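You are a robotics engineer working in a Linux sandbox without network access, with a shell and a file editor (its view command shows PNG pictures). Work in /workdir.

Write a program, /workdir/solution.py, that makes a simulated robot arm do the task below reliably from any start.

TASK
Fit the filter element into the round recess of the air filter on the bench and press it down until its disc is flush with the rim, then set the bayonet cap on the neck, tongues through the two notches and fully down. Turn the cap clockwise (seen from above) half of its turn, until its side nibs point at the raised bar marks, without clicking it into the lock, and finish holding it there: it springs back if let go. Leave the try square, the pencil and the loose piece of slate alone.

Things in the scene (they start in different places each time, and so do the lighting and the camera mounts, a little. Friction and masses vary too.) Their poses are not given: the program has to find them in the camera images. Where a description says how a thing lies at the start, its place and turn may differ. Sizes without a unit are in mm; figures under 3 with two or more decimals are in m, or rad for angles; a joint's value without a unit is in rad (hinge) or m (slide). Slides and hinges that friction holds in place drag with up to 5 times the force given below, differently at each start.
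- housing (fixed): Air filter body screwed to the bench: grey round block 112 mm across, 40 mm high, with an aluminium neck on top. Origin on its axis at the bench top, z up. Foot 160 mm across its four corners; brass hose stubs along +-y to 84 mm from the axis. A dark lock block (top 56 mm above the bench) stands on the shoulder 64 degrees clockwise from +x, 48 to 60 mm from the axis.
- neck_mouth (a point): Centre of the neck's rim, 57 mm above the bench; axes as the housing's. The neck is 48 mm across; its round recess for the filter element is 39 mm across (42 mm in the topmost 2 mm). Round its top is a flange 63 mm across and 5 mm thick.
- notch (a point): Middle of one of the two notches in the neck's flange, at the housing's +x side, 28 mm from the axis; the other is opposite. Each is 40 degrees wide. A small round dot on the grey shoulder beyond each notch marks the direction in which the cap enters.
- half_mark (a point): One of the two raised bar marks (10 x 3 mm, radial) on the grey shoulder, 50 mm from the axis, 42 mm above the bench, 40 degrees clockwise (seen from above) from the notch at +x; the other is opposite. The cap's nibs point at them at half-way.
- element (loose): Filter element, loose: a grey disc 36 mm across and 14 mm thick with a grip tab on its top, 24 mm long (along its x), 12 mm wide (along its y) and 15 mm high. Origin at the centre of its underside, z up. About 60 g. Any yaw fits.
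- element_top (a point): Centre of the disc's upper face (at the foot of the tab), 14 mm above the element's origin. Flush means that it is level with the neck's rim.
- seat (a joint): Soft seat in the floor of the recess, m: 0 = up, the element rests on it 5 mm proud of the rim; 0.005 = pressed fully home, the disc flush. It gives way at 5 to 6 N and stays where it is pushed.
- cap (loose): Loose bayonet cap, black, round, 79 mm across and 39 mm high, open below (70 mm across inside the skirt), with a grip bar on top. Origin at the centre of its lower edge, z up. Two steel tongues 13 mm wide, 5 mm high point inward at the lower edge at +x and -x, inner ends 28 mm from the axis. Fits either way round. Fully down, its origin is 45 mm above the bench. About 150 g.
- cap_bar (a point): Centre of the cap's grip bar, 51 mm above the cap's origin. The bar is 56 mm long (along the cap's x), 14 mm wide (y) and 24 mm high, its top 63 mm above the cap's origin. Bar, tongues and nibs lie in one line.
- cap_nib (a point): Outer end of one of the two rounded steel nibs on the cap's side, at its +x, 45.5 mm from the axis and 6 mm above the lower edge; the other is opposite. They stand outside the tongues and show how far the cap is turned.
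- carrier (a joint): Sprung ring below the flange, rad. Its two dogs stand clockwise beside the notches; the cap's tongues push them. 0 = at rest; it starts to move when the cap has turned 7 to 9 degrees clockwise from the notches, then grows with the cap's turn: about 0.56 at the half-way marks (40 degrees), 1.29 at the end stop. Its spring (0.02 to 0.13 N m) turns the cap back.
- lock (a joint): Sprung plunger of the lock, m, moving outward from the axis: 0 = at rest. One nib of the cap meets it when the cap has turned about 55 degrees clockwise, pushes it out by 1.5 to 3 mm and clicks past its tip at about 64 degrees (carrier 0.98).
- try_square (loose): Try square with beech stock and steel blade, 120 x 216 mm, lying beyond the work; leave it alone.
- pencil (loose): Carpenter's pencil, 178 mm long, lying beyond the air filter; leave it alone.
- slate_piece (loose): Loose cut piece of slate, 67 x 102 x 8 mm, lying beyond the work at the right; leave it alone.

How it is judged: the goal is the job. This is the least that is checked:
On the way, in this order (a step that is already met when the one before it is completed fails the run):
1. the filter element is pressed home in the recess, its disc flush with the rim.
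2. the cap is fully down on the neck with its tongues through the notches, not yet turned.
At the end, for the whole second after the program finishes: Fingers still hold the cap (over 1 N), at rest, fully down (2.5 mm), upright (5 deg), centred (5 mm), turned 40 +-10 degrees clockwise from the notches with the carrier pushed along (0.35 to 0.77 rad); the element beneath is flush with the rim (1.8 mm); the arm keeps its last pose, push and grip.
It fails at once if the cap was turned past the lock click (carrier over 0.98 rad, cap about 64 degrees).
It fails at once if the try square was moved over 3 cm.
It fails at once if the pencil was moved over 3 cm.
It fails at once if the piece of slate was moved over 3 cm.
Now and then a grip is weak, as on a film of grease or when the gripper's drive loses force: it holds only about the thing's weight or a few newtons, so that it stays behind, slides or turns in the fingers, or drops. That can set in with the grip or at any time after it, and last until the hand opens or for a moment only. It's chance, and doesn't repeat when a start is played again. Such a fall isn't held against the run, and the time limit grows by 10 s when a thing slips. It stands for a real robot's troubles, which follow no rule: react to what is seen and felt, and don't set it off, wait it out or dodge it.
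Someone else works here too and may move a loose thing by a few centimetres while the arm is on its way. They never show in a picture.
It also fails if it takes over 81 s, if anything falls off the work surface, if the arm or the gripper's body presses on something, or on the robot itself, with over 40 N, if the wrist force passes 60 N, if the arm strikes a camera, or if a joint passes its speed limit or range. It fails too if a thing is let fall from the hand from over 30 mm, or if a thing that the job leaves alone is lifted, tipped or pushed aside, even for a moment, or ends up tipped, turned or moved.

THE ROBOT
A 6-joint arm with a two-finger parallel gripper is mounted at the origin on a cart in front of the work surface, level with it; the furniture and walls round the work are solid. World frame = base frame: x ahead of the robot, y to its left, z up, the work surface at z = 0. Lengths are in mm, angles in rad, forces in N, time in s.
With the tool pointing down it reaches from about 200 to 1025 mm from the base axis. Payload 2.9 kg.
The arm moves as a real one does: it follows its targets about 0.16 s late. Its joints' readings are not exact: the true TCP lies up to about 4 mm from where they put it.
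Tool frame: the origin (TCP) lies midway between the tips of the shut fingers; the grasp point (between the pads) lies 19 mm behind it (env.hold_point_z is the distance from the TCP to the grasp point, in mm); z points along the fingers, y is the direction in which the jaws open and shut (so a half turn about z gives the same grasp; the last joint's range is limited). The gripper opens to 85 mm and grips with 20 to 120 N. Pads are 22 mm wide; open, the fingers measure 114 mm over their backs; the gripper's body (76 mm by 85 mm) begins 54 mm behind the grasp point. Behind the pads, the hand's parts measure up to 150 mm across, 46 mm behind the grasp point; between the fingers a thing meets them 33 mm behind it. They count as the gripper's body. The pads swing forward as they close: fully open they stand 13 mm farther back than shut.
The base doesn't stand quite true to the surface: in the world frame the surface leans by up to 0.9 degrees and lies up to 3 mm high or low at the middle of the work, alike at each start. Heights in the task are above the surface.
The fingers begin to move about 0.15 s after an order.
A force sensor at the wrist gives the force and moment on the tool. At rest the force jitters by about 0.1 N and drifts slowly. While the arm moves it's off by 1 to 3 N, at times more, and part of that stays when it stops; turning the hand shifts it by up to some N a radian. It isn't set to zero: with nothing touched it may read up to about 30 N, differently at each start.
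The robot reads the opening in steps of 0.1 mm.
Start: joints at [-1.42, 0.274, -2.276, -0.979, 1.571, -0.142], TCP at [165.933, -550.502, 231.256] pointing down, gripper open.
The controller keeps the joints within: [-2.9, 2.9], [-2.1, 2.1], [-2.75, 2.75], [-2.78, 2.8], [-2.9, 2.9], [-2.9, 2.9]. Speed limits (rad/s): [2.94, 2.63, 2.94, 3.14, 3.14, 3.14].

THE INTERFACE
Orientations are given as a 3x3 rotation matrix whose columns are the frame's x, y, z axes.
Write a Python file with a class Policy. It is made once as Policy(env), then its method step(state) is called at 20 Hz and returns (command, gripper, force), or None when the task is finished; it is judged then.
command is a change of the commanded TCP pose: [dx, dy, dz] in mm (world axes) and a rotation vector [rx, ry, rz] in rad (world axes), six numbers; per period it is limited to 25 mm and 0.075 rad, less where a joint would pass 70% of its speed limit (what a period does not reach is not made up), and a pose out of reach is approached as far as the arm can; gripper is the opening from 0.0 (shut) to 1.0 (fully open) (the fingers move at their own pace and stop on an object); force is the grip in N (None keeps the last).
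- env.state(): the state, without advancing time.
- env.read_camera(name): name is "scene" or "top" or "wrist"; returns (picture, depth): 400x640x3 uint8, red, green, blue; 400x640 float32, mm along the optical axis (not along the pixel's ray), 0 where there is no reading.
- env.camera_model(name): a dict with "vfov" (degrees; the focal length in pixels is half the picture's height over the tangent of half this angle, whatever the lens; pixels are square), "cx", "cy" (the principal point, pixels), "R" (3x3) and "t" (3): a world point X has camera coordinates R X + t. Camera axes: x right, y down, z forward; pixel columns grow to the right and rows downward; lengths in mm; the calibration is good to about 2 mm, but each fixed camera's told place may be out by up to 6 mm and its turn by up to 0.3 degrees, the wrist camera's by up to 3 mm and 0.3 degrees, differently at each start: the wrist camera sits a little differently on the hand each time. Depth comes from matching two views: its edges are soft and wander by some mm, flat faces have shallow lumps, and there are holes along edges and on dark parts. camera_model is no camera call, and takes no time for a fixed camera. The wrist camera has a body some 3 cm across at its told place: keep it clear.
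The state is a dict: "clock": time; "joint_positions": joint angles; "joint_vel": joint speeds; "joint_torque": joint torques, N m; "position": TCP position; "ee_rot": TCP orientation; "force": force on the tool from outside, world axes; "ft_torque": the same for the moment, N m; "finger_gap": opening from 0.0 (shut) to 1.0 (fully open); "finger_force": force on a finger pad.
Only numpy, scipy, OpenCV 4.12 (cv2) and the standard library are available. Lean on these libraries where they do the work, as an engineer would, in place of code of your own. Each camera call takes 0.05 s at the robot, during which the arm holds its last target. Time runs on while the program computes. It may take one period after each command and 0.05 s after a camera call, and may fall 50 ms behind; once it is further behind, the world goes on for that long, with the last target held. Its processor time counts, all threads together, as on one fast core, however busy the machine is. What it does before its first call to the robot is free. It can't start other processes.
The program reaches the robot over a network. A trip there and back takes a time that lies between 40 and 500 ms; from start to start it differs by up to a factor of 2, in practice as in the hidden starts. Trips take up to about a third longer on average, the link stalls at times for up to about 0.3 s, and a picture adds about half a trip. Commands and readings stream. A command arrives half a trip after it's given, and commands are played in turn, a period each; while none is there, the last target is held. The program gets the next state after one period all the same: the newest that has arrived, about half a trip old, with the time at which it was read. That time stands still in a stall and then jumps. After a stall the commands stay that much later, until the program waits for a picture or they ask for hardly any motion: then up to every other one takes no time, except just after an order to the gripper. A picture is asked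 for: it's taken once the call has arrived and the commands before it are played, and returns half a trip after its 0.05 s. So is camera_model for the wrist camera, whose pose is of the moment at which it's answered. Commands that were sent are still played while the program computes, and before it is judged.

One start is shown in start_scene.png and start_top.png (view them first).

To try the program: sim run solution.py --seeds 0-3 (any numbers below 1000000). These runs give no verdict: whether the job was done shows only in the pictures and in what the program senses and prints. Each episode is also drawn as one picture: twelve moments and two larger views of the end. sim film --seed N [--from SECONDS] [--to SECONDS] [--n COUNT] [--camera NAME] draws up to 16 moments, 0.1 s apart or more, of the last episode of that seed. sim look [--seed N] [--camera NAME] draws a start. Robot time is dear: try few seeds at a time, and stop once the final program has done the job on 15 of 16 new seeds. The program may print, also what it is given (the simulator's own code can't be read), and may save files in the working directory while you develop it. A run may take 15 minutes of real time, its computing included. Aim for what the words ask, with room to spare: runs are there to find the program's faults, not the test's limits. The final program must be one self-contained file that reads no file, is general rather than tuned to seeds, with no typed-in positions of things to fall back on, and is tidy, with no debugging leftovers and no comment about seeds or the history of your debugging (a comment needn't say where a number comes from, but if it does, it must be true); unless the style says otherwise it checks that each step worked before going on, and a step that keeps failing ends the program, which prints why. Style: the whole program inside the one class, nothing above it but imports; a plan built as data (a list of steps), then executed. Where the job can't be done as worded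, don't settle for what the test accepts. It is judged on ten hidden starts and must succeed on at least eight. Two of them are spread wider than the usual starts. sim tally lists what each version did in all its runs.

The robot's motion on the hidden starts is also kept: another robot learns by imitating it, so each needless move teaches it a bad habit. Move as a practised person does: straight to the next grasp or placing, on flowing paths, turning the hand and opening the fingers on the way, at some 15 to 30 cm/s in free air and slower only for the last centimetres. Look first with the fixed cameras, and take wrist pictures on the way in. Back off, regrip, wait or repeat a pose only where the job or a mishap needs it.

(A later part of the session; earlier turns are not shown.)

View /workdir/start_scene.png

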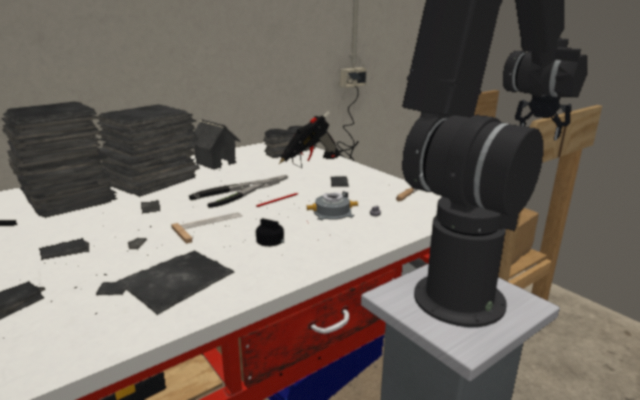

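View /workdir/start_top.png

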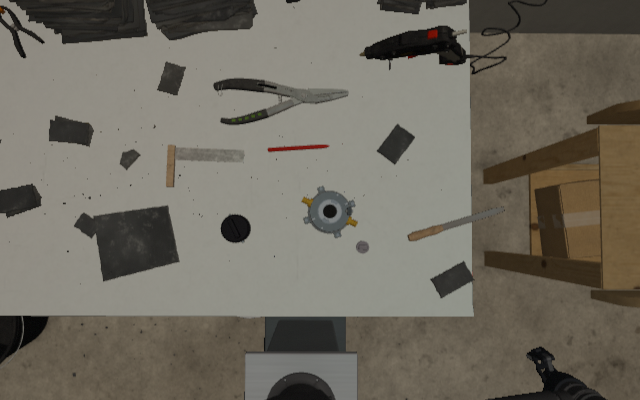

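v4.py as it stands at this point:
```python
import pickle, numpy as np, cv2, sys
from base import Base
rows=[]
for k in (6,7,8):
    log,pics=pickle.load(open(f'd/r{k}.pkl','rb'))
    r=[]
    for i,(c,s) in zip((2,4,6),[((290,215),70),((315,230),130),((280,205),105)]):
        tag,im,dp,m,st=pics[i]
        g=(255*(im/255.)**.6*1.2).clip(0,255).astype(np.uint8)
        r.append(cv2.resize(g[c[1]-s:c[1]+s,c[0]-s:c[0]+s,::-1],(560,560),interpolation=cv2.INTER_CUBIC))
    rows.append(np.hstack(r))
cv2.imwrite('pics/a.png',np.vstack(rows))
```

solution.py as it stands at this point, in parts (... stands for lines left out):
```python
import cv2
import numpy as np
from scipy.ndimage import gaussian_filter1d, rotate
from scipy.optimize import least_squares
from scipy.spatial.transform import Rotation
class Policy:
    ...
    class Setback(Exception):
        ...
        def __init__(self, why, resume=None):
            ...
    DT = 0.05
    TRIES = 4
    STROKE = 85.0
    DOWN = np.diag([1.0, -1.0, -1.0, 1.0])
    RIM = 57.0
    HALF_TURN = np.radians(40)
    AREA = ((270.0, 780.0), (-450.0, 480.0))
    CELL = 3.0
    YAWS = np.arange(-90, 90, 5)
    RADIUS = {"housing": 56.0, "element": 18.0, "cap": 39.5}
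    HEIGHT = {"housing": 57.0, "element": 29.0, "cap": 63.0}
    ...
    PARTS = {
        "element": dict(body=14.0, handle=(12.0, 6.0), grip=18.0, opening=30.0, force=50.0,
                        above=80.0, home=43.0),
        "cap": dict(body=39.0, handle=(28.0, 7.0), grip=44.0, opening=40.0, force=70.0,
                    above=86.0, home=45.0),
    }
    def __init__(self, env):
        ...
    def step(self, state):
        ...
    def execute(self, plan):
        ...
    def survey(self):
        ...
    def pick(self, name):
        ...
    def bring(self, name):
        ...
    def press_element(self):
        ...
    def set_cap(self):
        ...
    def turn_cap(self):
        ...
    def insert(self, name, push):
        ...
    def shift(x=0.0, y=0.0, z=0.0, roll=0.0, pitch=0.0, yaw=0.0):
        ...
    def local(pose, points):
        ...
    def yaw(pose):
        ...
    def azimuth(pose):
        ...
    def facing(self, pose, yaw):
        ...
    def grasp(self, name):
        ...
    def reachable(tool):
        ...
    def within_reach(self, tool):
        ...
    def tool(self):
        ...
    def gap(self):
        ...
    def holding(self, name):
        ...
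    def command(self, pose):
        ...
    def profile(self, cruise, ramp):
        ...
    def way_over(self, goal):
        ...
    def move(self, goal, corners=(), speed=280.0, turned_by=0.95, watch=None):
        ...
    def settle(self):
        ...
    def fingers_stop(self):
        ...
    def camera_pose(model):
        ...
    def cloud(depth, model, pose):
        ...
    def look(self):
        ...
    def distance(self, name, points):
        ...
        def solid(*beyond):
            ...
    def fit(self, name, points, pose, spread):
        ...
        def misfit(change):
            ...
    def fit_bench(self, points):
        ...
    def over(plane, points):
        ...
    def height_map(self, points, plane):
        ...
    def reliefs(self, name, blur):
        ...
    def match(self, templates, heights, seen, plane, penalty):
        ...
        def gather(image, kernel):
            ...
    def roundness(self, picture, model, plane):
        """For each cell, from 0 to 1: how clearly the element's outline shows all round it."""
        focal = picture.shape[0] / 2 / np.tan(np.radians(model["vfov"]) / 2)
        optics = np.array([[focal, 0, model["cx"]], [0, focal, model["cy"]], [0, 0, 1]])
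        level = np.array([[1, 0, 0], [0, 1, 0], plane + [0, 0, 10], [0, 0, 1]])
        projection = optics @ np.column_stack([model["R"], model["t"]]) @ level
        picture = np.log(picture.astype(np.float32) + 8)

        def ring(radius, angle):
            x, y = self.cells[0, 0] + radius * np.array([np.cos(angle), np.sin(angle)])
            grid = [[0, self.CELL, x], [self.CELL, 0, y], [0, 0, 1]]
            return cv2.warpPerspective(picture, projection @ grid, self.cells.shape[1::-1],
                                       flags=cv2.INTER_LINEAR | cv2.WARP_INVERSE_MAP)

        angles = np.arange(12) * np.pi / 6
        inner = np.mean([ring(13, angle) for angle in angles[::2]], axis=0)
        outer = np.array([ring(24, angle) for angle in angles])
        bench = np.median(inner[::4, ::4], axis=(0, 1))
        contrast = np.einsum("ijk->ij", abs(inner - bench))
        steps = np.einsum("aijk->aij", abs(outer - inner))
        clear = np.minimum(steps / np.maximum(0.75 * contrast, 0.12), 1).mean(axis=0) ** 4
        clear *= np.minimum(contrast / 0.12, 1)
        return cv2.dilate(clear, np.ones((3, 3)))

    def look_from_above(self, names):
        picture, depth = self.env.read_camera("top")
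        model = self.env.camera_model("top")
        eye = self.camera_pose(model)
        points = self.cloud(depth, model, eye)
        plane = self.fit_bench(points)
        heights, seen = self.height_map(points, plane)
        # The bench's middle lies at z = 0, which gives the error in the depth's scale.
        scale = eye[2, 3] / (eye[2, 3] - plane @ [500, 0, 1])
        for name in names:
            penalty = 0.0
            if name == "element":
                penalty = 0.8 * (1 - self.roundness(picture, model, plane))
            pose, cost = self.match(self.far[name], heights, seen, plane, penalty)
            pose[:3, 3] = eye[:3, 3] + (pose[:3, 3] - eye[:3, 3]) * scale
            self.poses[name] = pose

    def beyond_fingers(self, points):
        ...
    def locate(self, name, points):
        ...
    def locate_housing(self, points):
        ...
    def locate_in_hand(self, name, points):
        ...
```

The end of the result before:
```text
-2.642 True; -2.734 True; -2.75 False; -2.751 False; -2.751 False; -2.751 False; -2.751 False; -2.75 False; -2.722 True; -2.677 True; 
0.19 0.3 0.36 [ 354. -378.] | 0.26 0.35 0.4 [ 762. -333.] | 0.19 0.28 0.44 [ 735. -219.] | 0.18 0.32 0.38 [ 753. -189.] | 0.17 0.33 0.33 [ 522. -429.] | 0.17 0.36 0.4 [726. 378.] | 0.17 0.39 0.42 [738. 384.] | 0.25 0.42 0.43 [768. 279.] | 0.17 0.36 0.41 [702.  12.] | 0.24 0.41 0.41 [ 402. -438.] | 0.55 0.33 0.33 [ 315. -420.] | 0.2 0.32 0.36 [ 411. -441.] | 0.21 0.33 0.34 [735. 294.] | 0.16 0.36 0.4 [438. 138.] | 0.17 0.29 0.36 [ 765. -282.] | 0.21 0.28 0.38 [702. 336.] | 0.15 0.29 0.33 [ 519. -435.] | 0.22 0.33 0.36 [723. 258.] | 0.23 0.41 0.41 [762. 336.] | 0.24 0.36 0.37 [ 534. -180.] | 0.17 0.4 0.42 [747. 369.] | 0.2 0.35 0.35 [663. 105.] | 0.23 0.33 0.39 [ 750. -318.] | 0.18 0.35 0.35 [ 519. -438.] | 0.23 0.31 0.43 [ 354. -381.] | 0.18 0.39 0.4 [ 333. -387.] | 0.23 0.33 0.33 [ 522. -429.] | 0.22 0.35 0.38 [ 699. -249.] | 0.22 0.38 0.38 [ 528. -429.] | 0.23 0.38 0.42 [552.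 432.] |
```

```bash
cd /workdir; python3 - <<'E'
s=open('solution.py').read()
a=s.index("        bench = np.median(inner"); b=s.index("        return cv2.dilate(clear")
s=s[:a]+'''        to_bench = np.median(inner[::4, ::4], axis=(0, 1)) - inner
        steps = np.einsum("aijk,ijk->aij", outer - inner, to_bench)
        steps /= 0.8 * np.einsum("ijk,ijk->ij", to_bench, to_bench) + 0.002
        clear = np.clip(steps, 0, 1).mean(axis=0) ** 4
'''+s[b:]
open('solution.py','w').write(s)
E
python3 t.py
```

```text
-2.642 True; -2.734 True; -2.75 False; -2.751 False; -2.751 False; -2.751 False; -2.751 False; -2.75 False; -2.722 True; -2.677 True; 
0.23 0.41 0.72 [762. -87.] | 0.19 0.35 0.88 [645. 402.] | 0.21 0.28 0.84 [771.  -9.] | 0.23 0.32 0.83 [ 702. -306.] | 0.24 0.37 0.84 [654. 402.] | 0.22 0.36 0.72 [522. 294.] | 0.2 0.43 0.75 [429.  78.] | 0.25 0.48 0.74 [774. 105.] | 0.25 0.46 0.62 [684. -93.] | 0.24 0.58 0.68 [738. -90.] | 0.22 0.36 0.81 [732. -84.] | 0.2 0.32 0.68 [561. 291.] | 0.21 0.35 0.7 [726. 129.] | 0.25 0.4 0.74 [543.  63.] | 0.21 0.29 0.64 [ 603. -195.] | 0.21 0.4 0.88 [747. -75.] | 0.26 0.29 0.79 [777. 468.] | 0.28 0.36 0.71 [639. 402.] | 0.28 0.41 0.69 [ 585. -168.] | 0.23 0.37 0.64 [651. 345.] | 0.24 0.67 0.71 [663. 348.] | 0.22 0.41 0.59 [663. 105.] | 0.19 0.33 0.65 [654. 342.] | 0.21 0.57 0.77 [654. 402.] | 0.28 0.31 0.78 [675.   3.] | 0.24 0.57 0.74 [681.  90.] | 0.23 0.35 0.78 [726. 129.] | 0.23 0.39 0.8 [666. 363.] | 0.22 0.55 0.81 [ 525. -432.] | 0.21 0.43 0.78 [549. 294.] |
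```

```bash
cd /workdir; python3 - <<'E'
s=open('solution.py').read()
s=s.replace('''            penalty = 0.0
            if name == "element":
                penalty = 0.8 * (1 - self.roundness(picture, model, plane))
            pose, cost = self.match(self.far[name], heights, seen, plane, penalty)''','''            relief, penalty = heights, 0.0
            if name == "element":
                # Hardly higher than the depth's lumps: level those, and use its outline too.
                lumps = cv2.medianBlur(np.uint8(np.clip(4 * heights + 100, 0, 255)), 31)
                relief = heights - np.clip(lumps / np.float32(4) - 25, -10, 4)
                penalty = 1 - self.roundness(picture, model, plane)
            pose, cost = self.match(self.far[name], relief, seen, plane, penalty)''')
open('solution.py','w').write(s)
E
python3 t.py; cat solution.py devtail.py > dev.py; sim run dev.py --seeds 0-2
```

```text
-2.642 True; -2.734 True; -2.75 False; -2.751 False; -2.751 False; -2.751 False; -2.751 False; -2.75 False; -2.722 True; -2.677 True; 
0.21 0.39 0.84 [762. -87.] | 0.23 0.35 0.95 [645. 126.] | 0.24 0.29 0.74 [603.  48.] | 0.24 0.32 0.84 [ 702. -306.] | 0.19 0.38 0.88 [540. 306.] | 0.23 0.34 0.74 [522. 294.] | 0.22 0.39 0.74 [429.  81.] | 0.23 0.49 0.78 [549.  39.] | 0.24 0.46 0.7 [684. -93.] | 0.25 0.47 0.78 [738. -93.] | 0.24 0.36 0.87 [732. -87.] | 0.23 0.32 0.69 [561. 291.] | 0.24 0.35 0.8 [729. 129.] | 0.24 0.4 0.84 [543.  63.] | 0.28 0.3 0.7 [ 603. -195.] | 0.21 0.39 0.91 [414.  81.] | 0.26 0.29 0.79 [777. 468.] | 0.2 0.37 0.8 [420.  72.] | 0.23 0.37 0.75 [ 585. -168.] | 0.37 0.37 0.65 [651. 345.] | 0.23 0.67 0.7 [705.  54.] | 0.25 0.4 0.73 [663. 105.] | 0.26 0.36 0.65 [654. 342.] | 0.24 0.56 0.88 [654. 402.] | 0.2 0.33 0.79 [549. 291.] | 0.22 0.48 0.8 [ 582. -132.] | 0.24 0.35 0.87 [726. 129.] | 0.21 0.37 0.84 [432.  78.] | 0.22 0.53 0.83 [411.  78.] | 0.19 0.41 0.79 [549. 294.] | seed 0: ran (30.37 s, 0.54 s of it while the program computed)
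  peaks (forces smoothed over 0.04 s; joint_speed as a share of its limit): {'wrist_N': 42.45, 'joint_speed': 0.39}
  printed:
    id 42428
    [0.03] survey
    [0.03] pick element
        locate [ 4.522e+02  1.746e+02 -3.000e-01] [ -0.5   0.7 -87.8] 0.13s
    [7.15] bring element
        locate_in_hand [-1.   0.3 17.5] [ 0.  -0.2 -0. ] 0.04s
        locate_housing [645.6 -53.2  -4.9] [  0.7   0.7 -27.3] 0.19s
    [10.43] press_element
    [15.30] pick cap
        locate [ 442.9 -170.8   -5.9] [ -0.1   0.8 -84.2] 0.13s
    [19.43] bring cap
        locate_in_hand [ 0.4  0.2 43.3] [ 0.   0.2 -0. ] 0.06s
    [21.70] set_cap
    [26.84] turn_cap
    Done: the cap is held at the half-way marks.
    lean 0.0
seed 1: ran (28.55 s, 0.48 s of it while the program computed)
  peaks (forces smoothed over 0.04 s; joint_speed as a share of its limit): {'wrist_N': 57.6, 'joint_speed': 0.54}
  printed:
    id 11338
    [0.03] survey
    [0.03] pick element
        locate [5.877e+02 2.675e+02 5.000e-01] [ 0.7 -0.2 52.4] 0.13s
    [6.64] bring element
        locate_in_hand [-1.4 -2.6 17.5] [ 0.  -0.6 -0. ] 0.04s
        locate_housing [474.4  71.4  -1.6] [  0.5   0.6 -21.5] 0.20s
    [9.03] press_element
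    [13.38] pick cap
        locate [ 472.7 -170.3   -5.9] [ 1.  -0.1 34.9] 0.12s
    [17.63] bring cap
        locate_in_hand [-0.9 -2.6 44.1] [ 0.  -0.3  0. ] 0.08s
    [19.77] set_cap
    [25.29] turn_cap
    Done: the cap is held at the half-way marks.
    lean 0.0
seed 2: ran (26.09 s, 0.53 s of it while the program computed)
  peaks (forces smoothed over 0.04 s; joint_speed as a share of its limit): {'wrist_N': 45.14, 'joint_speed': 0.35}; upsets: ['element was moved 19 mm at 3.6 s']
  printed:
    id 3189
    [0.03] survey
    [0.03] pick element
        locate [435.6 284.3   0.7] [ 0.4  0.2 12.5] 0.12s
    [6.75] bring element
        locate_in_hand [-0.4 -0.1 19.9] [ 0.  -1.1  0. ] 0.04s
        locate_housing [488.8 -21.2  -4.4] [  0.3   0.7 -22.9] 0.21s
    [8.81] press_element
    [12.83] pick cap
        locate [ 481.6 -206.1   -7.2] [  0.3   0.9 -34. ] 0.13s
    [16.56] bring cap
        locate_in_hand [ 0.1 -0.4 44.5] [0.  0.1 0. ] 0.06s
    [18.53] set_cap
    [22.90] turn_cap
    Done: the cap is held at the half-way marks.
    lean 0.0
seed 0 drawn, picture: /workdir/pics/film_36_0.png
seed 1 drawn, picture: /workdir/pics/film_36_1.png
seed 2 drawn, picture: /workdir/pics/film_36_2.png
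3 run
```

View /workdir/pics/film_36_1.png

```bash
cd /workdir; cat > lg.py <<'E'
import pickle,sys,numpy as np
np.set_printoptions(precision=1,suppress=True,linewidth=200)
d=pickle.load(open(f'd/e{sys.argv[1]}.pkl','rb')); t0,t1=map(float,sys.argv[2:4]); n=int(sys.argv[4]) if len(sys.argv)>4 else 1
H=np.linalg.inv(d['poses']['housing']); f0=None
for st,T,o,tag in d['log'][::n]:
    if t0<=st['clock']<=t1:
        if f0 is None: f0=st['force'];m0=st['ft_torque']
        R=H[:3,:3]@st['ee_rot']
        print(f"{st['clock']:.2f}",tag[:7],(H@T)[:3,3],(H@np.r_[st['position'],1])[:3],f"{np.degrees(np.arctan2(R[1,0],R[0,0])):.1f}",'F',H[:3,:3]@(st['force']-f0),f"Mz {(st['ft_torque']-m0)[2]:.3f} gap {st['finger_gap']*85:.1f} ff {st['finger_force']:.0f}")
E
python3 lg.py 11338 9 13.6; python3 lg.py 11338 19.7 29 2
cat > ov.py <<'E'
import pickle,sys,numpy as np,cv2
rows=[]
for k in sys.argv[1:]:
    d=pickle.load(open(f'd/e{k}.pkl','rb')); L=d['lens']; F=200/np.tan(np.radians(L['vfov']/2)); row=[]
    for p in d['pics']:
        if p['cam']!='wrist': continue
        T=np.eye(4);T[:3,:3]=p['st']['ee_rot'];T[:3,3]=p['st']['position']; C=np.linalg.inv(T@d['he'])
        S=2; im=cv2.resize((255*(p['im']/255.)**.6*1.1).clip(0,255).astype(np.uint8)[...,::-1],None,fx=S,fy=S,interpolation=cv2.INTER_CUBIC)
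        def dr(P,pts,col):
            c=(C@P@np.c_[pts,np.ones(len(pts))].T)[:3]
            for u,v in zip(c[0]/c[2]*F+L['cx'],c[1]/c[2]*F+L['cy']): cv2.circle(im,(int((u+.5)*S),int((v+.5)*S)),1,col,-1)
        a=np.arange(0,6.28,.157)
        circ=lambda r,z:np.c_[r*np.cos(a),r*np.sin(a),z+0*a]
        for fn,n,P in p.get('res',[]):
            if fn=='locate_in_hand': P=T@P
            if n=='housing': dr(P,np.r_[circ(56,40),circ(31.5,57),circ(21,57),[[50,0,41],[-50,0,41],[38.3,-32.1,42],[-38.3,32.1,42]]],(0,0,255))
            if n=='element': dr(P,np.r_[circ(18,14),[[x,y,29] for x in(-12,12) for y in (-6,6)]],(0,255,0))
            if n=='cap': dr(P,np.r_[circ(39.5,0),[[x,y,63] for x in(-28,28) for y in (-7,7)],[[45.5,0,6]]],(0,255,0))
        cv2.putText(im,f"{p['tag']} {p['st']['clock']:.1f}",(390,150),0,.6,(255,0,0),2)
        row.append(im[120:720,380:900])
    row+=[row[0]*0]*(-len(row)%4)
    rows+=[np.hstack(row[i:i+4]) for i in range(0,len(row),4)]
cv2.imwrite('pics/a.png',np.vstack(rows))
E
python3 ov.py 11338
```

View /workdir/pics/a.png

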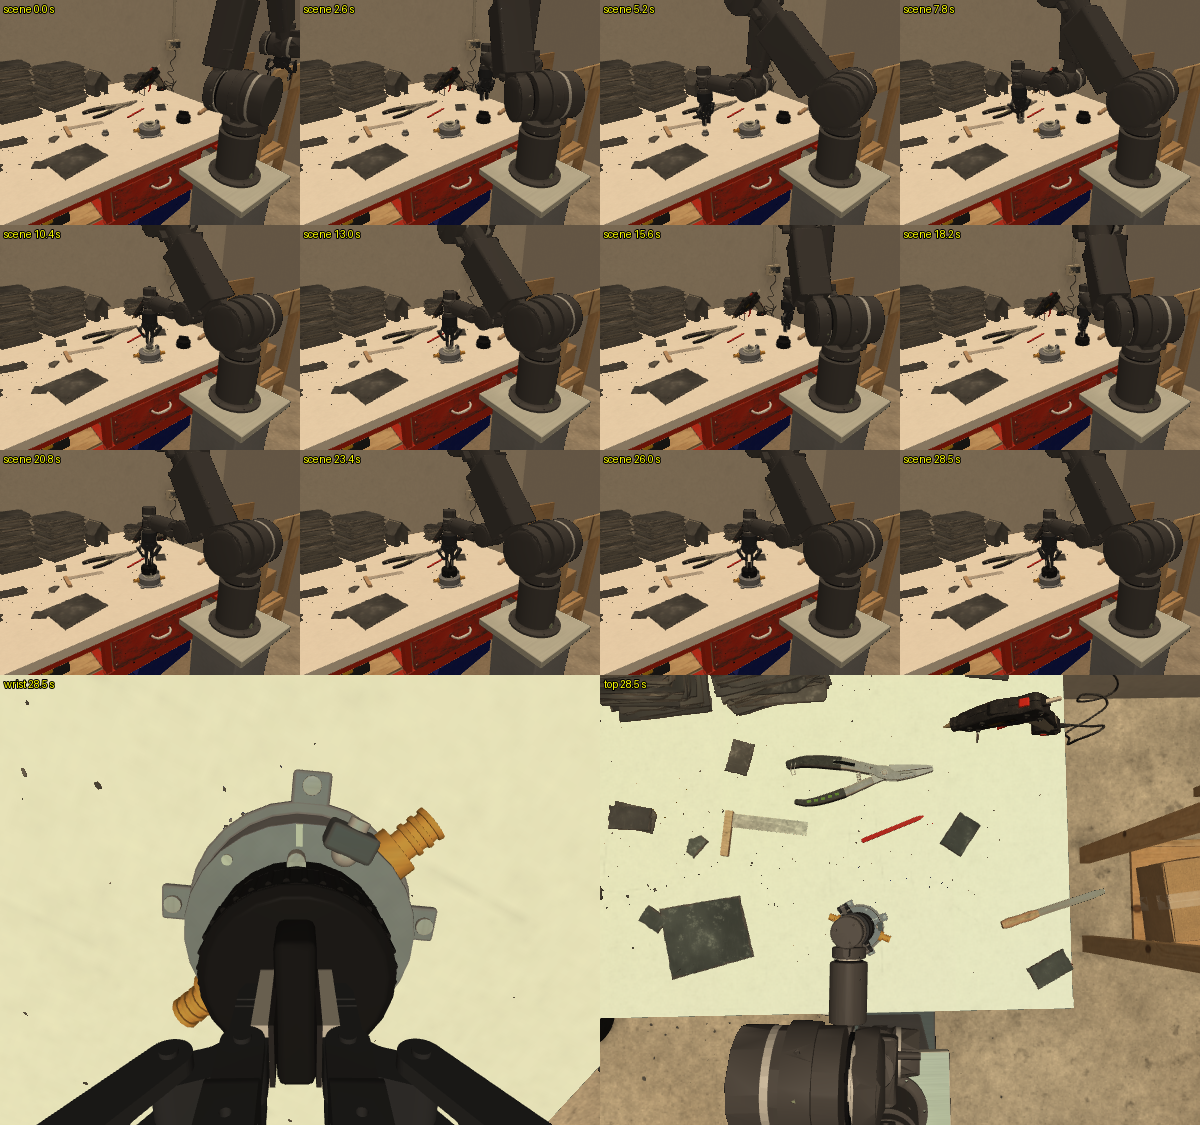

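```text
9.19 press_e [-22.7   2.8 100.7] [-23.7   2.4 100.7] 1.5 F [0. 0. 0.] Mz 0.000 gap 10.4 ff 52
9.24 press_e [-21.9   2.6 100.2] [-23.8   2.3 100.7] 1.5 F [-0.2  0.2 -0.2] Mz -0.002 gap 10.4 ff 52
9.29 press_e [-20.5   2.3  99.4] [-23.8   2.3 100.6] 1.5 F [-0.4  0.4 -0.2] Mz -0.000 gap 10.4 ff 52
9.34 press_e [-18.5   1.8  98.3] [-23.8   2.2 100.7] 1.5 F [-0.3  0.  -0.2] Mz 0.001 gap 10.4 ff 52
9.39 press_e [-15.9   1.3  96.9] [-23.8   2.1 100.6] 1.5 F [-0.4  0.2 -0.3] Mz -0.003 gap 10.4 ff 52
9.44 press_e [-13.1   0.6  95.4] [-23.8   1.9 100.2] 1.5 F [-0.4  0.1  0.2] Mz -0.001 gap 10.4 ff 52
9.49 press_e [-10.2  -0.   93.8] [-24.    1.4  99.4] 1.4 F [-0.3  0.4 -0.7] Mz 0.004 gap 10.4 ff 52
9.54 press_e [-7.4 -0.6 92.2] [-24.2   0.8  98.1] 1.3 F [-0.8  0.5 -0.1] Mz 0.001 gap 10.4 ff 52
9.59 press_e [-4.5 -1.3 90.7] [-23.3   0.3  96.6] 1.2 F [-1.2  0.5  0.1] Mz 0.000 gap 10.4 ff 52
9.64 press_e [-1.7 -1.9 89. ] [-21.    0.1  95.3] 0.8 F [-0.8 -0.5 -0.7] Mz -0.004 gap 10.4 ff 52
9.69 press_e [ 0.6 -2.4 86.8] [-17.5   0.   94. ] 0.5 F [0.4 0.8 0.2] Mz 0.004 gap 10.4 ff 52
9.74 press_e [ 1.1 -2.5 83.9] [-13.4  -0.5  92.8] 0.3 F [0.4 0.  0.4] Mz -0.003 gap 10.4 ff 52
9.79 press_e [ 1.2 -2.6 81.5] [-9.5 -1.  91.5] 0.2 F [ 0.1 -0.8  0.9] Mz 0.003 gap 10.4 ff 52
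9.84 press_e [ 1.2 -2.6 79.9] [-6.1 -1.6 90.1] -0.0 F [ 0.4 -0.2  0.7] Mz -0.001 gap 10.4 ff 52
9.89 press_e [ 1.2 -2.6 78.9] [-3.3 -2.2 88.3] -0.2 F [ 0.2 -0.3 -0.4] Mz 0.002 gap 10.4 ff 52
9.94 press_e [ 1.2 -2.6 78.6] [-1.1 -2.6 86.6] -0.3 F [ 0.2 -0.1 -0.7] Mz -0.005 gap 10.4 ff 52
9.99 press_e [ 1.2 -2.6 78.5] [ 0.1 -2.9 84.4] -0.4 F [ 0.1  0.1 -0.8] Mz -0.000 gap 10.4 ff 52
10.04 press_e [ 1.2 -2.6 78.5] [ 0.1 -3.2 81.8] -0.3 F [1.1 0.2 0.1] Mz -0.005 gap 10.4 ff 52
10.09 press_e [ 1.2 -2.6 78. ] [-0.5 -3.5 79.3] -0.2 F [ 0.5  0.4 -0.7] Mz 0.003 gap 10.4 ff 52
10.14 press_e [ 1.2 -2.6 77.5] [-0.9 -3.7 77.6] -0.2 F [ 0.6 -0.2 -0.1] Mz 0.003 gap 10.4 ff 52
10.19 press_e [ 1.2 -2.6 77. ] [-1.1 -3.8 76.8] -0.2 F [ 0.   0.6 -0.3] Mz 0.006 gap 10.4 ff 52
10.24 press_e [ 1.2 -2.6 76.5] [-0.9 -3.8 76.8] -0.2 F [ 0.1  0.1 -0.1] Mz 0.005 gap 10.4 ff 52
10.29 press_e [ 1.2 -2.6 76. ] [-0.6 -3.7 77.3] -0.1 F [ 0.8 -0.  -0.2] Mz 0.008 gap 10.4 ff 52
10.34 press_e [ 1.2 -2.6 75.6] [-0.2 -3.6 77.6] -0.1 F [ 0.4  0.  -0.1] Mz 0.003 gap 10.4 ff 52
10.39 press_e [ 1.2 -2.6 75.6] [ 0.1 -3.5 77.7] -0.1 F [-0.   0.  -0.1] Mz 0.002 gap 10.4 ff 52
10.44 press_e [ 1.2 -2.6 75.4] [ 0.4 -3.4 77.4] -0.1 F [-0.   0.1  0.4] Mz 0.005 gap 10.4 ff 52
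10.49 press_e [ 1.2 -2.6 74.9] [ 0.7 -3.3 76.9] -0.1 F [ 0.3  0.3 -0.2] Mz 0.012 gap 10.4 ff 52
10.54 press_e [ 1.2 -2.6 74.4] [ 0.6 -3.3 76.2] -0.1 F [-0.2  0.  -0.7] Mz 0.002 gap 10.4 ff 52
10.59 press_e [ 1.2 -2.6 73.9] [ 0.5 -3.4 75.5] -0.1 F [ 0.2  0.3 -0.7] Mz 0.002 gap 10.4 ff 52
10.64 press_e [ 1.2 -2.6 73.4] [ 0.4 -3.4 75.1] -0.1 F [ 0.1 -0.1 -0.7] Mz 0.004 gap 10.4 ff 52
10.69 press_e [ 1.2 -2.6 72.9] [ 0.4 -3.4 74.9] -0.1 F [-0.  -0.1 -0.5] Mz -0.003 gap 10.4 ff 52
10.74 press_e [ 1.2 -2.6 72.6] [ 0.4 -3.4 74.6] -0.1 F [ 0.1  0.2 -0.4] Mz -0.004 gap 10.4 ff 52
10.79 press_e [ 1.2 -2.6 72.2] [ 0.4 -3.4 74.2] -0.1 F [-0.2  0.3 -0.2] Mz -0.006 gap 10.4 ff 52
10.84 press_e [ 1.2 -2.6 71.7] [ 0.3 -3.5 73.7] -0.1 F [-0.3  0.4 -0.1] Mz 0.006 gap 10.4 ff 52
10.89 press_e [ 1.2 -2.6 71.2] [ 0.2 -3.5 73.1] -0.1 F [ 0.   0.4 -0.4] Mz 0.008 gap 10.4 ff 52
10.94 press_e [ 1.2 -2.6 70.7] [ 0.1 -3.6 72.6] -0.1 F [-0.1  0.6 -0.1] Mz 0.005 gap 10.4 ff 52
10.99 press_e [ 1.2 -2.6 70.2] [ 0.  -3.6 72.1] -0.1 F [ 0.2  0.1 -0.3] Mz -0.001 gap 10.4 ff 52
11.04 press_e [ 1.2 -2.6 69.7] [-0.  -3.6 71.6] -0.1 F [-0.2 -0.  -0.2] Mz 0.011 gap 10.4 ff 52
11.09 press_e [ 1.2 -2.6 69.2] [ 0.  -3.6 71.2] -0.1 F [-0.3 -0.1 -0.3] Mz 0.005 gap 10.4 ff 52
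11.14 press_e [ 1.2 -2.6 68.9] [ 0.3 -3.5 70.9] -0.1 F [-0.   0.3 -0.8] Mz 0.002 gap 10.4 ff 52
11.19 press_e [ 1.2 -2.6 68.5] [ 0.6 -3.4 70.5] -0.1 F [-0.3  0.2 -0. ] Mz 0.004 gap 10.4 ff 52
11.24 press_e [ 1.2 -2.6 68. ] [ 0.7 -3.4 70. ] -0.1 F [-0.3  0.2 -0.4] Mz -0.004 gap 10.4 ff 52
11.29 press_e [ 1.2 -2.6 67.5] [ 0.6 -3.4 69.4] -0.1 F [-0.1 -0.  -0.4] Mz -0.004 gap 10.4 ff 52
11.34 press_e [ 1.2 -2.6 67. ] [ 0.5 -3.5 68.9] -0.1 F [-0.3  0.5 -0.3] Mz 0.001 gap 10.4 ff 52
11.39 press_e [ 1.2 -2.6 66.5] [ 0.4 -3.5 68.5] -0.1 F [ 0.7  0.7 -0.5] Mz 0.004 gap 10.4 ff 52
11.44 press_e [ 1.2 -2.6 66.1] [ 0.4 -3.5 68.1] -0.1 F [ 0.8  0.5 -0.2] Mz 0.007 gap 10.4 ff 52
11.49 press_e [ 1.2 -2.6 65.7] [ 0.4 -3.5 67.7] -0.1 F [ 1.4  1.4 -0.1] Mz -0.002 gap 10.4 ff 52
11.54 press_e [ 1.2 -2.6 65.2] [ 0.3 -3.6 67.2] -0.1 F [1.6 2.  0.5] Mz -0.000 gap 10.4 ff 52
11.59 press_e [ 1.2 -2.6 64.8] [ 0.3 -3.6 66.8] -0.1 F [1.4 2.3 0.3] Mz -0.004 gap 10.4 ff 52
11.64 press_e [ 1.2 -2.6 64.3] [ 0.4 -3.5 66.3] -0.1 F [ 0.9  0.9 -0.1] Mz -0.009 gap 10.4 ff 52
11.69 press_e [ 1.2 -2.6 63.8] [ 0.5 -3.5 65.7] -0.1 F [ 0.3  0.6 -0.6] Mz -0.000 gap 10.4 ff 52
11.74 press_e [ 1.2 -2.6 63.5] [ 0.7 -3.5 65.5] -0.1 F [-1.5 -1.6 11.5] Mz 0.004 gap 10.4 ff 53
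11.79 press_e [ 1.2 -2.6 63.2] [ 0.8 -3.4 65.2] -0.1 F [-4.8 -2.5 11.7] Mz 0.011 gap 10.4 ff 53
11.84 press_e [ 1.2 -2.6 62.8] [ 0.7 -3.5 64.8] -0.1 F [-3.5 -2.2 12.3] Mz 0.009 gap 10.4 ff 53
11.89 press_e [ 1.2 -2.6 62.4] [ 0.7 -3.5 64.4] -0.1 F [-2.6 -1.  12.2] Mz 0.009 gap 10.4 ff 53
11.94 press_e [ 1.2 -2.6 62. ] [ 0.7 -3.5 64. ] -0.1 F [-0.9 -0.5 12.1] Mz 0.002 gap 10.4 ff 53
11.99 press_e [ 1.2 -2.6 61.7] [ 0.6 -3.5 63.7] -0.1 F [ 0.4  0.1 12.1] Mz 0.008 gap 10.4 ff 53
12.04 press_e [ 1.2 -2.6 61.4] [ 0.7 -3.5 63.4] -0.1 F [-1.  -0.2 12.1] Mz 0.005 gap 10.4 ff 53
12.09 press_e [ 1.2 -2.6 61. ] [ 0.7 -3.5 63. ] -0.1 F [-3.3 -1.1 11.9] Mz 0.011 gap 10.4 ff 53
12.14 press_e [ 1.2 -2.6 60.6] [ 0.8 -3.5 62.6] -0.1 F [-3.8 -0.7 11.9] Mz 0.003 gap 10.4 ff 53
12.19 press_e [ 1.2 -2.6 60.2] [ 0.7 -3.5 62.2] -0.1 F [-3.6 -0.4 12.2] Mz 0.020 gap 10.4 ff 53
12.24 press_e [ 1.2 -2.6 59.8] [ 0.7 -3.5 61.8] -0.1 F [-3.4 -0.1 12.4] Mz 0.018 gap 10.4 ff 53
12.28 press_e [ 1.2 -2.6 59.6] [ 0.7 -3.5 61.6] -0.1 F [-3.5 -0.1 12.1] Mz 0.007 gap 10.4 ff 53
12.34 press_e [ 1.2 -2.6 59.1] [ 0.7 -3.5 61.1] -0.1 F [-3.3 -0.2 12.1] Mz 0.015 gap 10.4 ff 53
12.39 press_e [ 1.2 -2.6 58.8] [ 0.8 -3.5 60.8] -0.1 F [-3.3  0.  12.1] Mz 0.015 gap 10.4 ff 53
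12.44 press_e [ 1.2 -2.6 58.8] [ 0.8 -3.5 60.4] -0.1 F [-4.8 -0.5 19. ] Mz 0.015 gap 10.4 ff 54
12.49 press_e [ 1.2 -2.6 58.8] [ 1.  -3.4 60.3] -0.1 F [-11.4  -3.1  28.7] Mz 0.039 gap 10.4 ff 56
12.54 press_e [ 1.2 -2.6 58.8] [ 1.1 -3.4 60.2] -0.1 F [-15.8  -4.9  37.5] Mz 0.053 gap 10.4 ff 57
12.59 press_e [ 1.2 -2.6 58.8] [ 1.2 -3.3 60.2] -0.1 F [-19.7  -5.9  45.2] Mz 0.061 gap 10.4 ff 58
12.64 press_e [ 1.2 -2.6 58.8] [ 1.2 -3.3 60.1] -0.1 F [-22.7  -7.4  50.7] Mz 0.079 gap 10.4 ff 58
12.69 press_e [ 1.2 -2.6 58.8] [ 1.3 -3.3 60.1] -0.1 F [-24.3  -7.8  53.1] Mz 0.083 gap 10.4 ff 59
12.74 press_e [ 1.2 -2.6 58.8] [ 1.3 -3.3 60.1] -0.1 F [-24.8  -8.3  53. ] Mz 0.078 gap 10.4 ff 59
12.79 press_e [ 1.2 -2.6 58.8] [ 1.3 -3.3 60.1] -0.1 F [-24.9  -8.1  52.5] Mz 0.077 gap 10.4 ff 59
12.84 press_e [ 1.2 -2.6 58.8] [ 1.3 -3.3 60.1] -0.1 F [-24.8  -8.1  52. ] Mz 0.083 gap 10.4 ff 59
12.89 press_e [ 1.2 -2.6 58.8] [ 1.3 -3.3 60.1] -0.1 F [-24.8  -8.2  51.9] Mz 0.079 gap 10.4 ff 59
12.94 press_e [ 1.2 -2.6 58.8] [ 1.3 -3.3 60.1] -0.1 F [-24.8  -8.2  51.9] Mz 0.086 gap 10.4 ff 59
12.99 press_e [ 1.2 -2.6 58.8] [ 1.3 -3.3 60.1] -0.1 F [-24.8  -8.1  51.9] Mz 0.085 gap 10.4 ff 59
13.04 press_e [ 1.2 -2.6 58.8] [ 1.3 -3.3 60.1] -0.1 F [-24.9  -8.2  51.8] Mz 0.082 gap 10.4 ff 59
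13.09 press_e [ 1.2 -2.6 58.8] [ 1.3 -3.3 60.1] -0.1 F [-24.8  -8.1  51.7] Mz 0.080 gap 10.4 ff 59
13.14 press_e [ 1.3 -3.3 60. ] [ 1.3 -3.3 60.1] -0.1 F [-24.9  -8.2  52. ] Mz 0.088 gap 10.4 ff 59
13.32 press_e [ 1.3 -3.3 60. ] [ 1.3 -3.3 59.8] -0.1 F [-0.2  0.4  0.7] Mz -0.001 gap 19.9 ff 0
13.38 pick ca [ 1.3 -3.3 60. ] [ 1.3 -3.3 59.5] -0.1 F [-0.3  0.5  0.8] Mz 0.003 gap 27.3 ff 0
13.43 pick ca [ 1.3 -3.3 60.6] [ 1.3 -3.3 59.3] -0.1 F [-0.   0.1  0.5] Mz 0.005 gap 29.9 ff 0
13.47 pick ca [ 1.3 -3.3 62.3] [ 1.2 -3.4 59.2] -0.1 F [-0.4  0.1  0.8] Mz 0.014 gap 30.0 ff 0
13.53 pick ca [ 1.3 -3.4 65.5] [ 1.2 -3.4 59.1] -0.1 F [-0.2  0.3  0.7] Mz 0.008 gap 30.0 ff 0
13.57 pick ca [ 1.3 -3.5 70.4] [ 1.2 -3.4 59.1] -0.1 F [-0.3  0.3  1. ] Mz -0.000 gap 30.0 ff 0
19.92 set_cap [  0.3  -0.7 128.2] [  0.4  -0.3 130. ] -0.1 F [0. 0. 0.] Mz 0.000 gap 12.4 ff 68
20.02 set_cap [  0.5  -1.5 124.6] [  0.3  -0.  130.1] -0.0 F [-0.2  0.2 -0.2] Mz 0.006 gap 12.4 ff 68
20.12 set_cap [  0.7  -2.6 118.9] [  0.2   0.1 130.1] -0.0 F [-0.5  0.2 -0.7] Mz 0.000 gap 12.4 ff 68
20.22 set_cap [  0.7  -2.6 112.8] [  2.8   1.1 131.9] -0.0 F [-0.9  1.   1.1] Mz -0.004 gap 12.4 ff 68
20.32 set_cap [  0.7  -2.6 107.9] [  4.8   1.8 128.4] -0.0 F [0.2 0.3 0.4] Mz 0.004 gap 12.4 ff 68
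20.42 set_cap [  0.7  -2.6 105.5] [  3.1   1.  119.5] -0.0 F [ 0.2  1.2 -0.8] Mz 0.003 gap 12.4 ff 68
20.52 set_cap [  0.7  -2.6 105.1] [  0.3  -0.1 110.7] -0.0 F [-0.2  0.8  0.5] Mz 0.003 gap 12.4 ff 68
20.61 set_cap [  0.7  -2.6 104.6] [ -0.8  -0.5 106. ] -0.0 F [-0.2 -0.7 -0.6] Mz -0.000 gap 12.4 ff 68
20.72 set_cap [  0.7  -2.6 103.6] [ -0.6  -0.5 104.8] -0.0 F [0.  0.  0.3] Mz -0.000 gap 12.4 ff 68
20.82 set_cap [  0.7  -2.6 103.2] [  0.2  -0.6 105.6] 0.1 F [-0.1  0.   0. ] Mz 0.002 gap 12.4 ff 68
20.92 set_cap [  0.7  -2.6 103.2] [  0.9  -1.1 105.9] 0.0 F [-0.3 -0.1 -0.2] Mz 0.006 gap 12.4 ff 68
21.02 set_cap [  0.7  -2.6 102.8] [  0.8  -1.5 104.8] -0.0 F [0.1 0.5 0.2] Mz 0.004 gap 12.4 ff 68
21.12 set_cap [  0.7  -2.6 101.9] [  0.5  -1.8 103.9] 0.0 F [-0.   0.4 -0.1] Mz -0.000 gap 12.4 ff 68
21.22 set_cap [  0.7  -2.6 101.8] [  0.6  -1.8 103.8] 0.0 F [0.1 0.2 0. ] Mz 0.000 gap 12.4 ff 68
21.32 set_cap [  0.7  -2.6 101.3] [  0.7  -1.8 103.3] 0.0 F [-0.2  0.2  0.2] Mz -0.001 gap 12.4 ff 68
21.42 set_cap [  0.7  -2.6 100.4] [  0.5  -2.1 102.4] 0.0 F [-0.1  0.5  0.3] Mz 0.008 gap 12.4 ff 68
21.52 set_cap [  0.7  -2.6 100.1] [  0.6  -2.1 102.1] 0.0 F [-0.4  0.5  0.2] Mz 0.010 gap 12.4 ff 68
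21.62 set_cap [ 0.7 -2.6 99.6] [  0.7  -2.1 101.6] 0.0 F [-0.3  0.3  0.3] Mz 0.014 gap 12.4 ff 68
21.72 set_cap [ 0.7 -2.6 98.8] [  0.6  -2.2 100.8] 0.0 F [-0.2  0.3  0.4] Mz 0.005 gap 12.4 ff 68
21.82 set_cap [ 0.7 -2.6 98.4] [  0.6  -2.2 100.4] 0.0 F [0.1 0.8 0.4] Mz 0.006 gap 12.4 ff 68
21.92 set_cap [ 0.7 -2.6 97.9] [ 0.7 -2.1 99.9] 0.0 F [-0.5  0.4  0.4] Mz 0.003 gap 12.4 ff 68
22.02 set_cap [ 0.7 -2.6 97.2] [ 0.6 -2.2 99.2] 0.0 F [-0.4  0.4 -0.3] Mz -0.003 gap 12.4 ff 68
22.12 set_cap [ 0.7 -2.6 96.7] [ 0.6 -2.2 98.7] 0.0 F [-0.1  0.7 -0.1] Mz 0.006 gap 12.4 ff 68
22.22 set_cap [ 0.7 -2.6 96.2] [ 0.6 -2.2 98.2] 0.0 F [-0.   0.6  0.2] Mz 0.010 gap 12.4 ff 68
22.32 set_cap [ 0.7 -2.6 95.6] [ 0.6 -2.2 97.6] 0.0 F [0.3 0.2 0.2] Mz -0.002 gap 12.4 ff 68
22.42 set_cap [ 0.7 -2.6 95. ] [ 0.6 -2.2 97. ] 0.0 F [-0.1  0.4  0.2] Mz 0.005 gap 12.4 ff 68
22.52 set_cap [ 0.7 -2.6 94.5] [ 0.6 -2.2 96.5] 0.0 F [-0.1  0.2  0.5] Mz 0.006 gap 12.4 ff 68
22.62 set_cap [ 0.7 -2.6 93.9] [ 0.6 -2.2 95.9] 0.0 F [-0.2  0.6  0.5] Mz 0.010 gap 12.4 ff 68
22.72 set_cap [ 0.7 -2.6 93.4] [ 0.6 -2.2 95.4] 0.0 F [-0.2  0.4  0.2] Mz 0.014 gap 12.4 ff 68
22.82 set_cap [ 0.7 -2.6 92.8] [ 0.6 -2.2 94.8] 0.0 F [0.1 0.6 0.4] Mz -0.002 gap 12.4 ff 68
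22.92 set_cap [ 0.7 -2.6 92.3] [ 0.6 -2.2 94.3] 0.0 F [0.1 0.9 0.3] Mz 0.012 gap 12.4 ff 68
23.02 set_cap [ 0.7 -2.6 91.7] [ 0.6 -2.2 93.7] 0.0 F [-0.2  1.   0.3] Mz 0.012 gap 12.4 ff 68
23.12 set_cap [ 0.7 -2.6 91.2] [ 0.6 -2.2 93.2] 0.0 F [-0.4  0.8  0.1] Mz 0.007 gap 12.4 ff 68
23.22 set_cap [ 0.7 -2.6 90.6] [ 0.6 -2.2 92.6] 0.0 F [0.4 0.8 0.3] Mz 0.007 gap 12.4 ff 68
23.32 set_cap [ 0.7 -2.6 90. ] [ 0.6 -2.2 92. ] 0.0 F [-0.2  0.5  0.4] Mz 0.011 gap 12.4 ff 68
23.42 set_cap [ 0.7 -2.6 89.5] [ 0.6 -2.3 91.5] 0.0 F [-0.1  0.7  0.3] Mz 0.011 gap 12.4 ff 68
23.52 set_cap [ 0.7 -2.6 88.9] [ 0.6 -2.3 90.9] 0.0 F [0.2 0.7 0.1] Mz 0.003 gap 12.4 ff 68
23.62 set_cap [ 0.7 -2.6 88.3] [ 0.6 -2.3 90.3] 0.0 F [-0.   0.6  0.3] Mz 0.005 gap 12.4 ff 68
23.72 set_cap [ 0.7 -2.6 87.8] [ 0.6 -2.3 89.8] 0.0 F [-0.1  0.4 -0. ] Mz 0.014 gap 12.4 ff 68
23.82 set_cap [ 0.7 -2.6 87.2] [ 0.6 -2.3 89.2] 0.0 F [0.2 0.2 0.3] Mz -0.001 gap 12.4 ff 68
23.92 set_cap [ 0.7 -2.6 87.1] [ 0.8 -2.2 89. ] 0.0 F [-2.5 -0.9 13.9] Mz 0.021 gap 12.4 ff 70
24.02 set_cap [ 0.7 -2.6 87.1] [ 1.2 -2.1 89. ] 0.0 F [-4.6 -0.7 22.6] Mz 0.024 gap 12.4 ff 71
24.12 set_cap [ 0.7 -2.6 87.1] [ 1.4 -2.  89. ] 0.0 F [-5.7 -1.7 28.6] Mz 0.020 gap 12.4 ff 72
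24.22 set_cap [ 0.7 -2.6 87.1] [ 1.5 -2.  89. ] 0.0 F [-6.  -1.5 28.7] Mz 0.021 gap 12.4 ff 72
24.32 set_cap [ 0.7 -2.6 87.1] [ 1.5 -2.  89. ] 0.1 F [-5.9 -1.9 28.4] Mz 0.026 gap 12.4 ff 72
24.42 set_cap [ 0.7 -2.6 87.1] [ 1.5 -2.  89. ] 0.0 F [-5.9 -1.6 28.5] Mz 0.024 gap 12.4 ff 72
24.52 set_cap [ 0.7 -2.6 87.1] [ 1.5 -2.  89. ] 0.0 F [-6.  -1.6 28.4] Mz 0.026 gap 12.4 ff 72
24.62 set_cap [ 0.7 -2.6 87.1] [ 1.5 -2.  89. ] 0.0 F [-5.9 -1.7 28.5] Mz 0.021 gap 12.4 ff 72
24.72 set_cap [ 0.7 -2.6 87.1] [ 1.5 -2.  89. ] 0.0 F [-6.  -1.5 28.5] Mz 0.020 gap 12.4 ff 72
24.82 set_cap [ 0.7 -2.6 87.1] [ 1.5 -2.  89. ] 0.0 F [-6.  -1.7 28.6] Mz 0.028 gap 12.4 ff 72
24.92 set_cap [ 0.7 -2.6 87.1] [ 1.5 -2.  89. ] 0.0 F [-6.  -1.6 28.6] Mz 0.025 gap 12.4 ff 72
25.02 set_cap [ 0.7 -2.6 87.1] [ 1.5 -2.  89. ] 0.0 F [-5.9 -1.8 28.5] Mz 0.029 gap 12.4 ff 72
25.11 set_cap [ 0.7 -2.6 87.1] [ 1.5 -2.  89. ] 0.0 F [-5.9 -1.7 28.6] Mz 0.020 gap 12.4 ff 72
25.35 turn_ca [ 1.5 -2.  89. ] [ 1.5 -2.  89. ] 0.0 F [-5.9 -1.9 28.5] Mz 0.029 gap 12.4 ff 72
25.45 turn_ca [ 1.4 -2.  89. ] [ 1.5 -2.  89. ] 0.0 F [-5.8 -1.7 28.6] Mz 0.024 gap 12.4 ff 72
25.54 turn_ca [ 1.3 -2.1 89. ] [ 1.5 -2.  89. ] 0.0 F [-5.9 -1.8 28.4] Mz 0.028 gap 12.4 ff 72
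25.65 turn_ca [ 1.2 -2.2 89. ] [ 1.5 -2.  89. ] -1.0 F [-0.4  0.  23.9] Mz 0.124 gap 12.4 ff 72
25.75 turn_ca [ 1.  -2.3 89. ] [ 1.5 -2.  89. ] -3.3 F [ 0.   0.2 23.5] Mz 0.138 gap 12.4 ff 72
25.85 turn_ca [ 0.9 -2.3 89. ] [ 1.5 -2.  89. ] -6.7 F [ 0.5  0.5 24.4] Mz 0.124 gap 12.4 ff 72
25.95 turn_ca [ 0.7 -2.4 89. ] [ 1.5 -2.  89. ] -10.5 F [-0.4 -0.8 25.4] Mz 0.181 gap 12.4 ff 72
26.05 turn_ca [ 0.5 -2.4 89. ] [ 1.5 -2.  89. ] -14.5 F [ 0.3 -1.3 25.3] Mz 0.194 gap 12.4 ff 72
26.15 turn_ca [ 0.4 -2.4 89. ] [ 1.5 -2.  89. ] -18.5 F [-0.9 -2.1 24.5] Mz 0.226 gap 12.4 ff 72
26.25 turn_ca [ 0.2 -2.5 89. ] [ 1.5 -2.  89. ] -22.5 F [ 0.  -1.9 24.7] Mz 0.234 gap 12.4 ff 72
26.35 turn_ca [ 0.  -2.5 89. ] [ 1.5 -2.  89. ] -26.5 F [-1.  -2.5 24.7] Mz 0.228 gap 12.4 ff 72
26.45 turn_ca [-0.1 -2.5 89. ] [ 1.5 -2.  89. ] -30.5 F [-2.2 -2.  24.9] Mz 0.254 gap 12.4 ff 72
26.55 turn_ca [-0.1 -2.5 89. ] [ 1.3 -2.  89. ] -34.3 F [-1.4 -2.5 34.3] Mz 0.333 gap 12.4 ff 73
26.65 turn_ca [-0.1 -2.5 89. ] [ 1.2 -2.1 89. ] -37.3 F [-2.2 -2.4 41.5] Mz 0.364 gap 12.4 ff 74
26.75 turn_ca [-0.1 -2.5 89. ] [ 1.2 -2.1 89. ] -38.9 F [-2.5 -2.5 40.8] Mz 0.365 gap 12.4 ff 74
26.80 turn_ca [-0.1 -2.5 89. ] [ 1.2 -2.1 89. ] -39.3 F [-2.3 -2.6 41.2] Mz 0.362 gap 12.4 ff 74
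26.94 turn_ca [ 1.2 -2.1 89. ] [ 1.2 -2.1 89. ] -39.7 F [-2.2 -2.1 40.7] Mz 0.394 gap 12.4 ff 74
```

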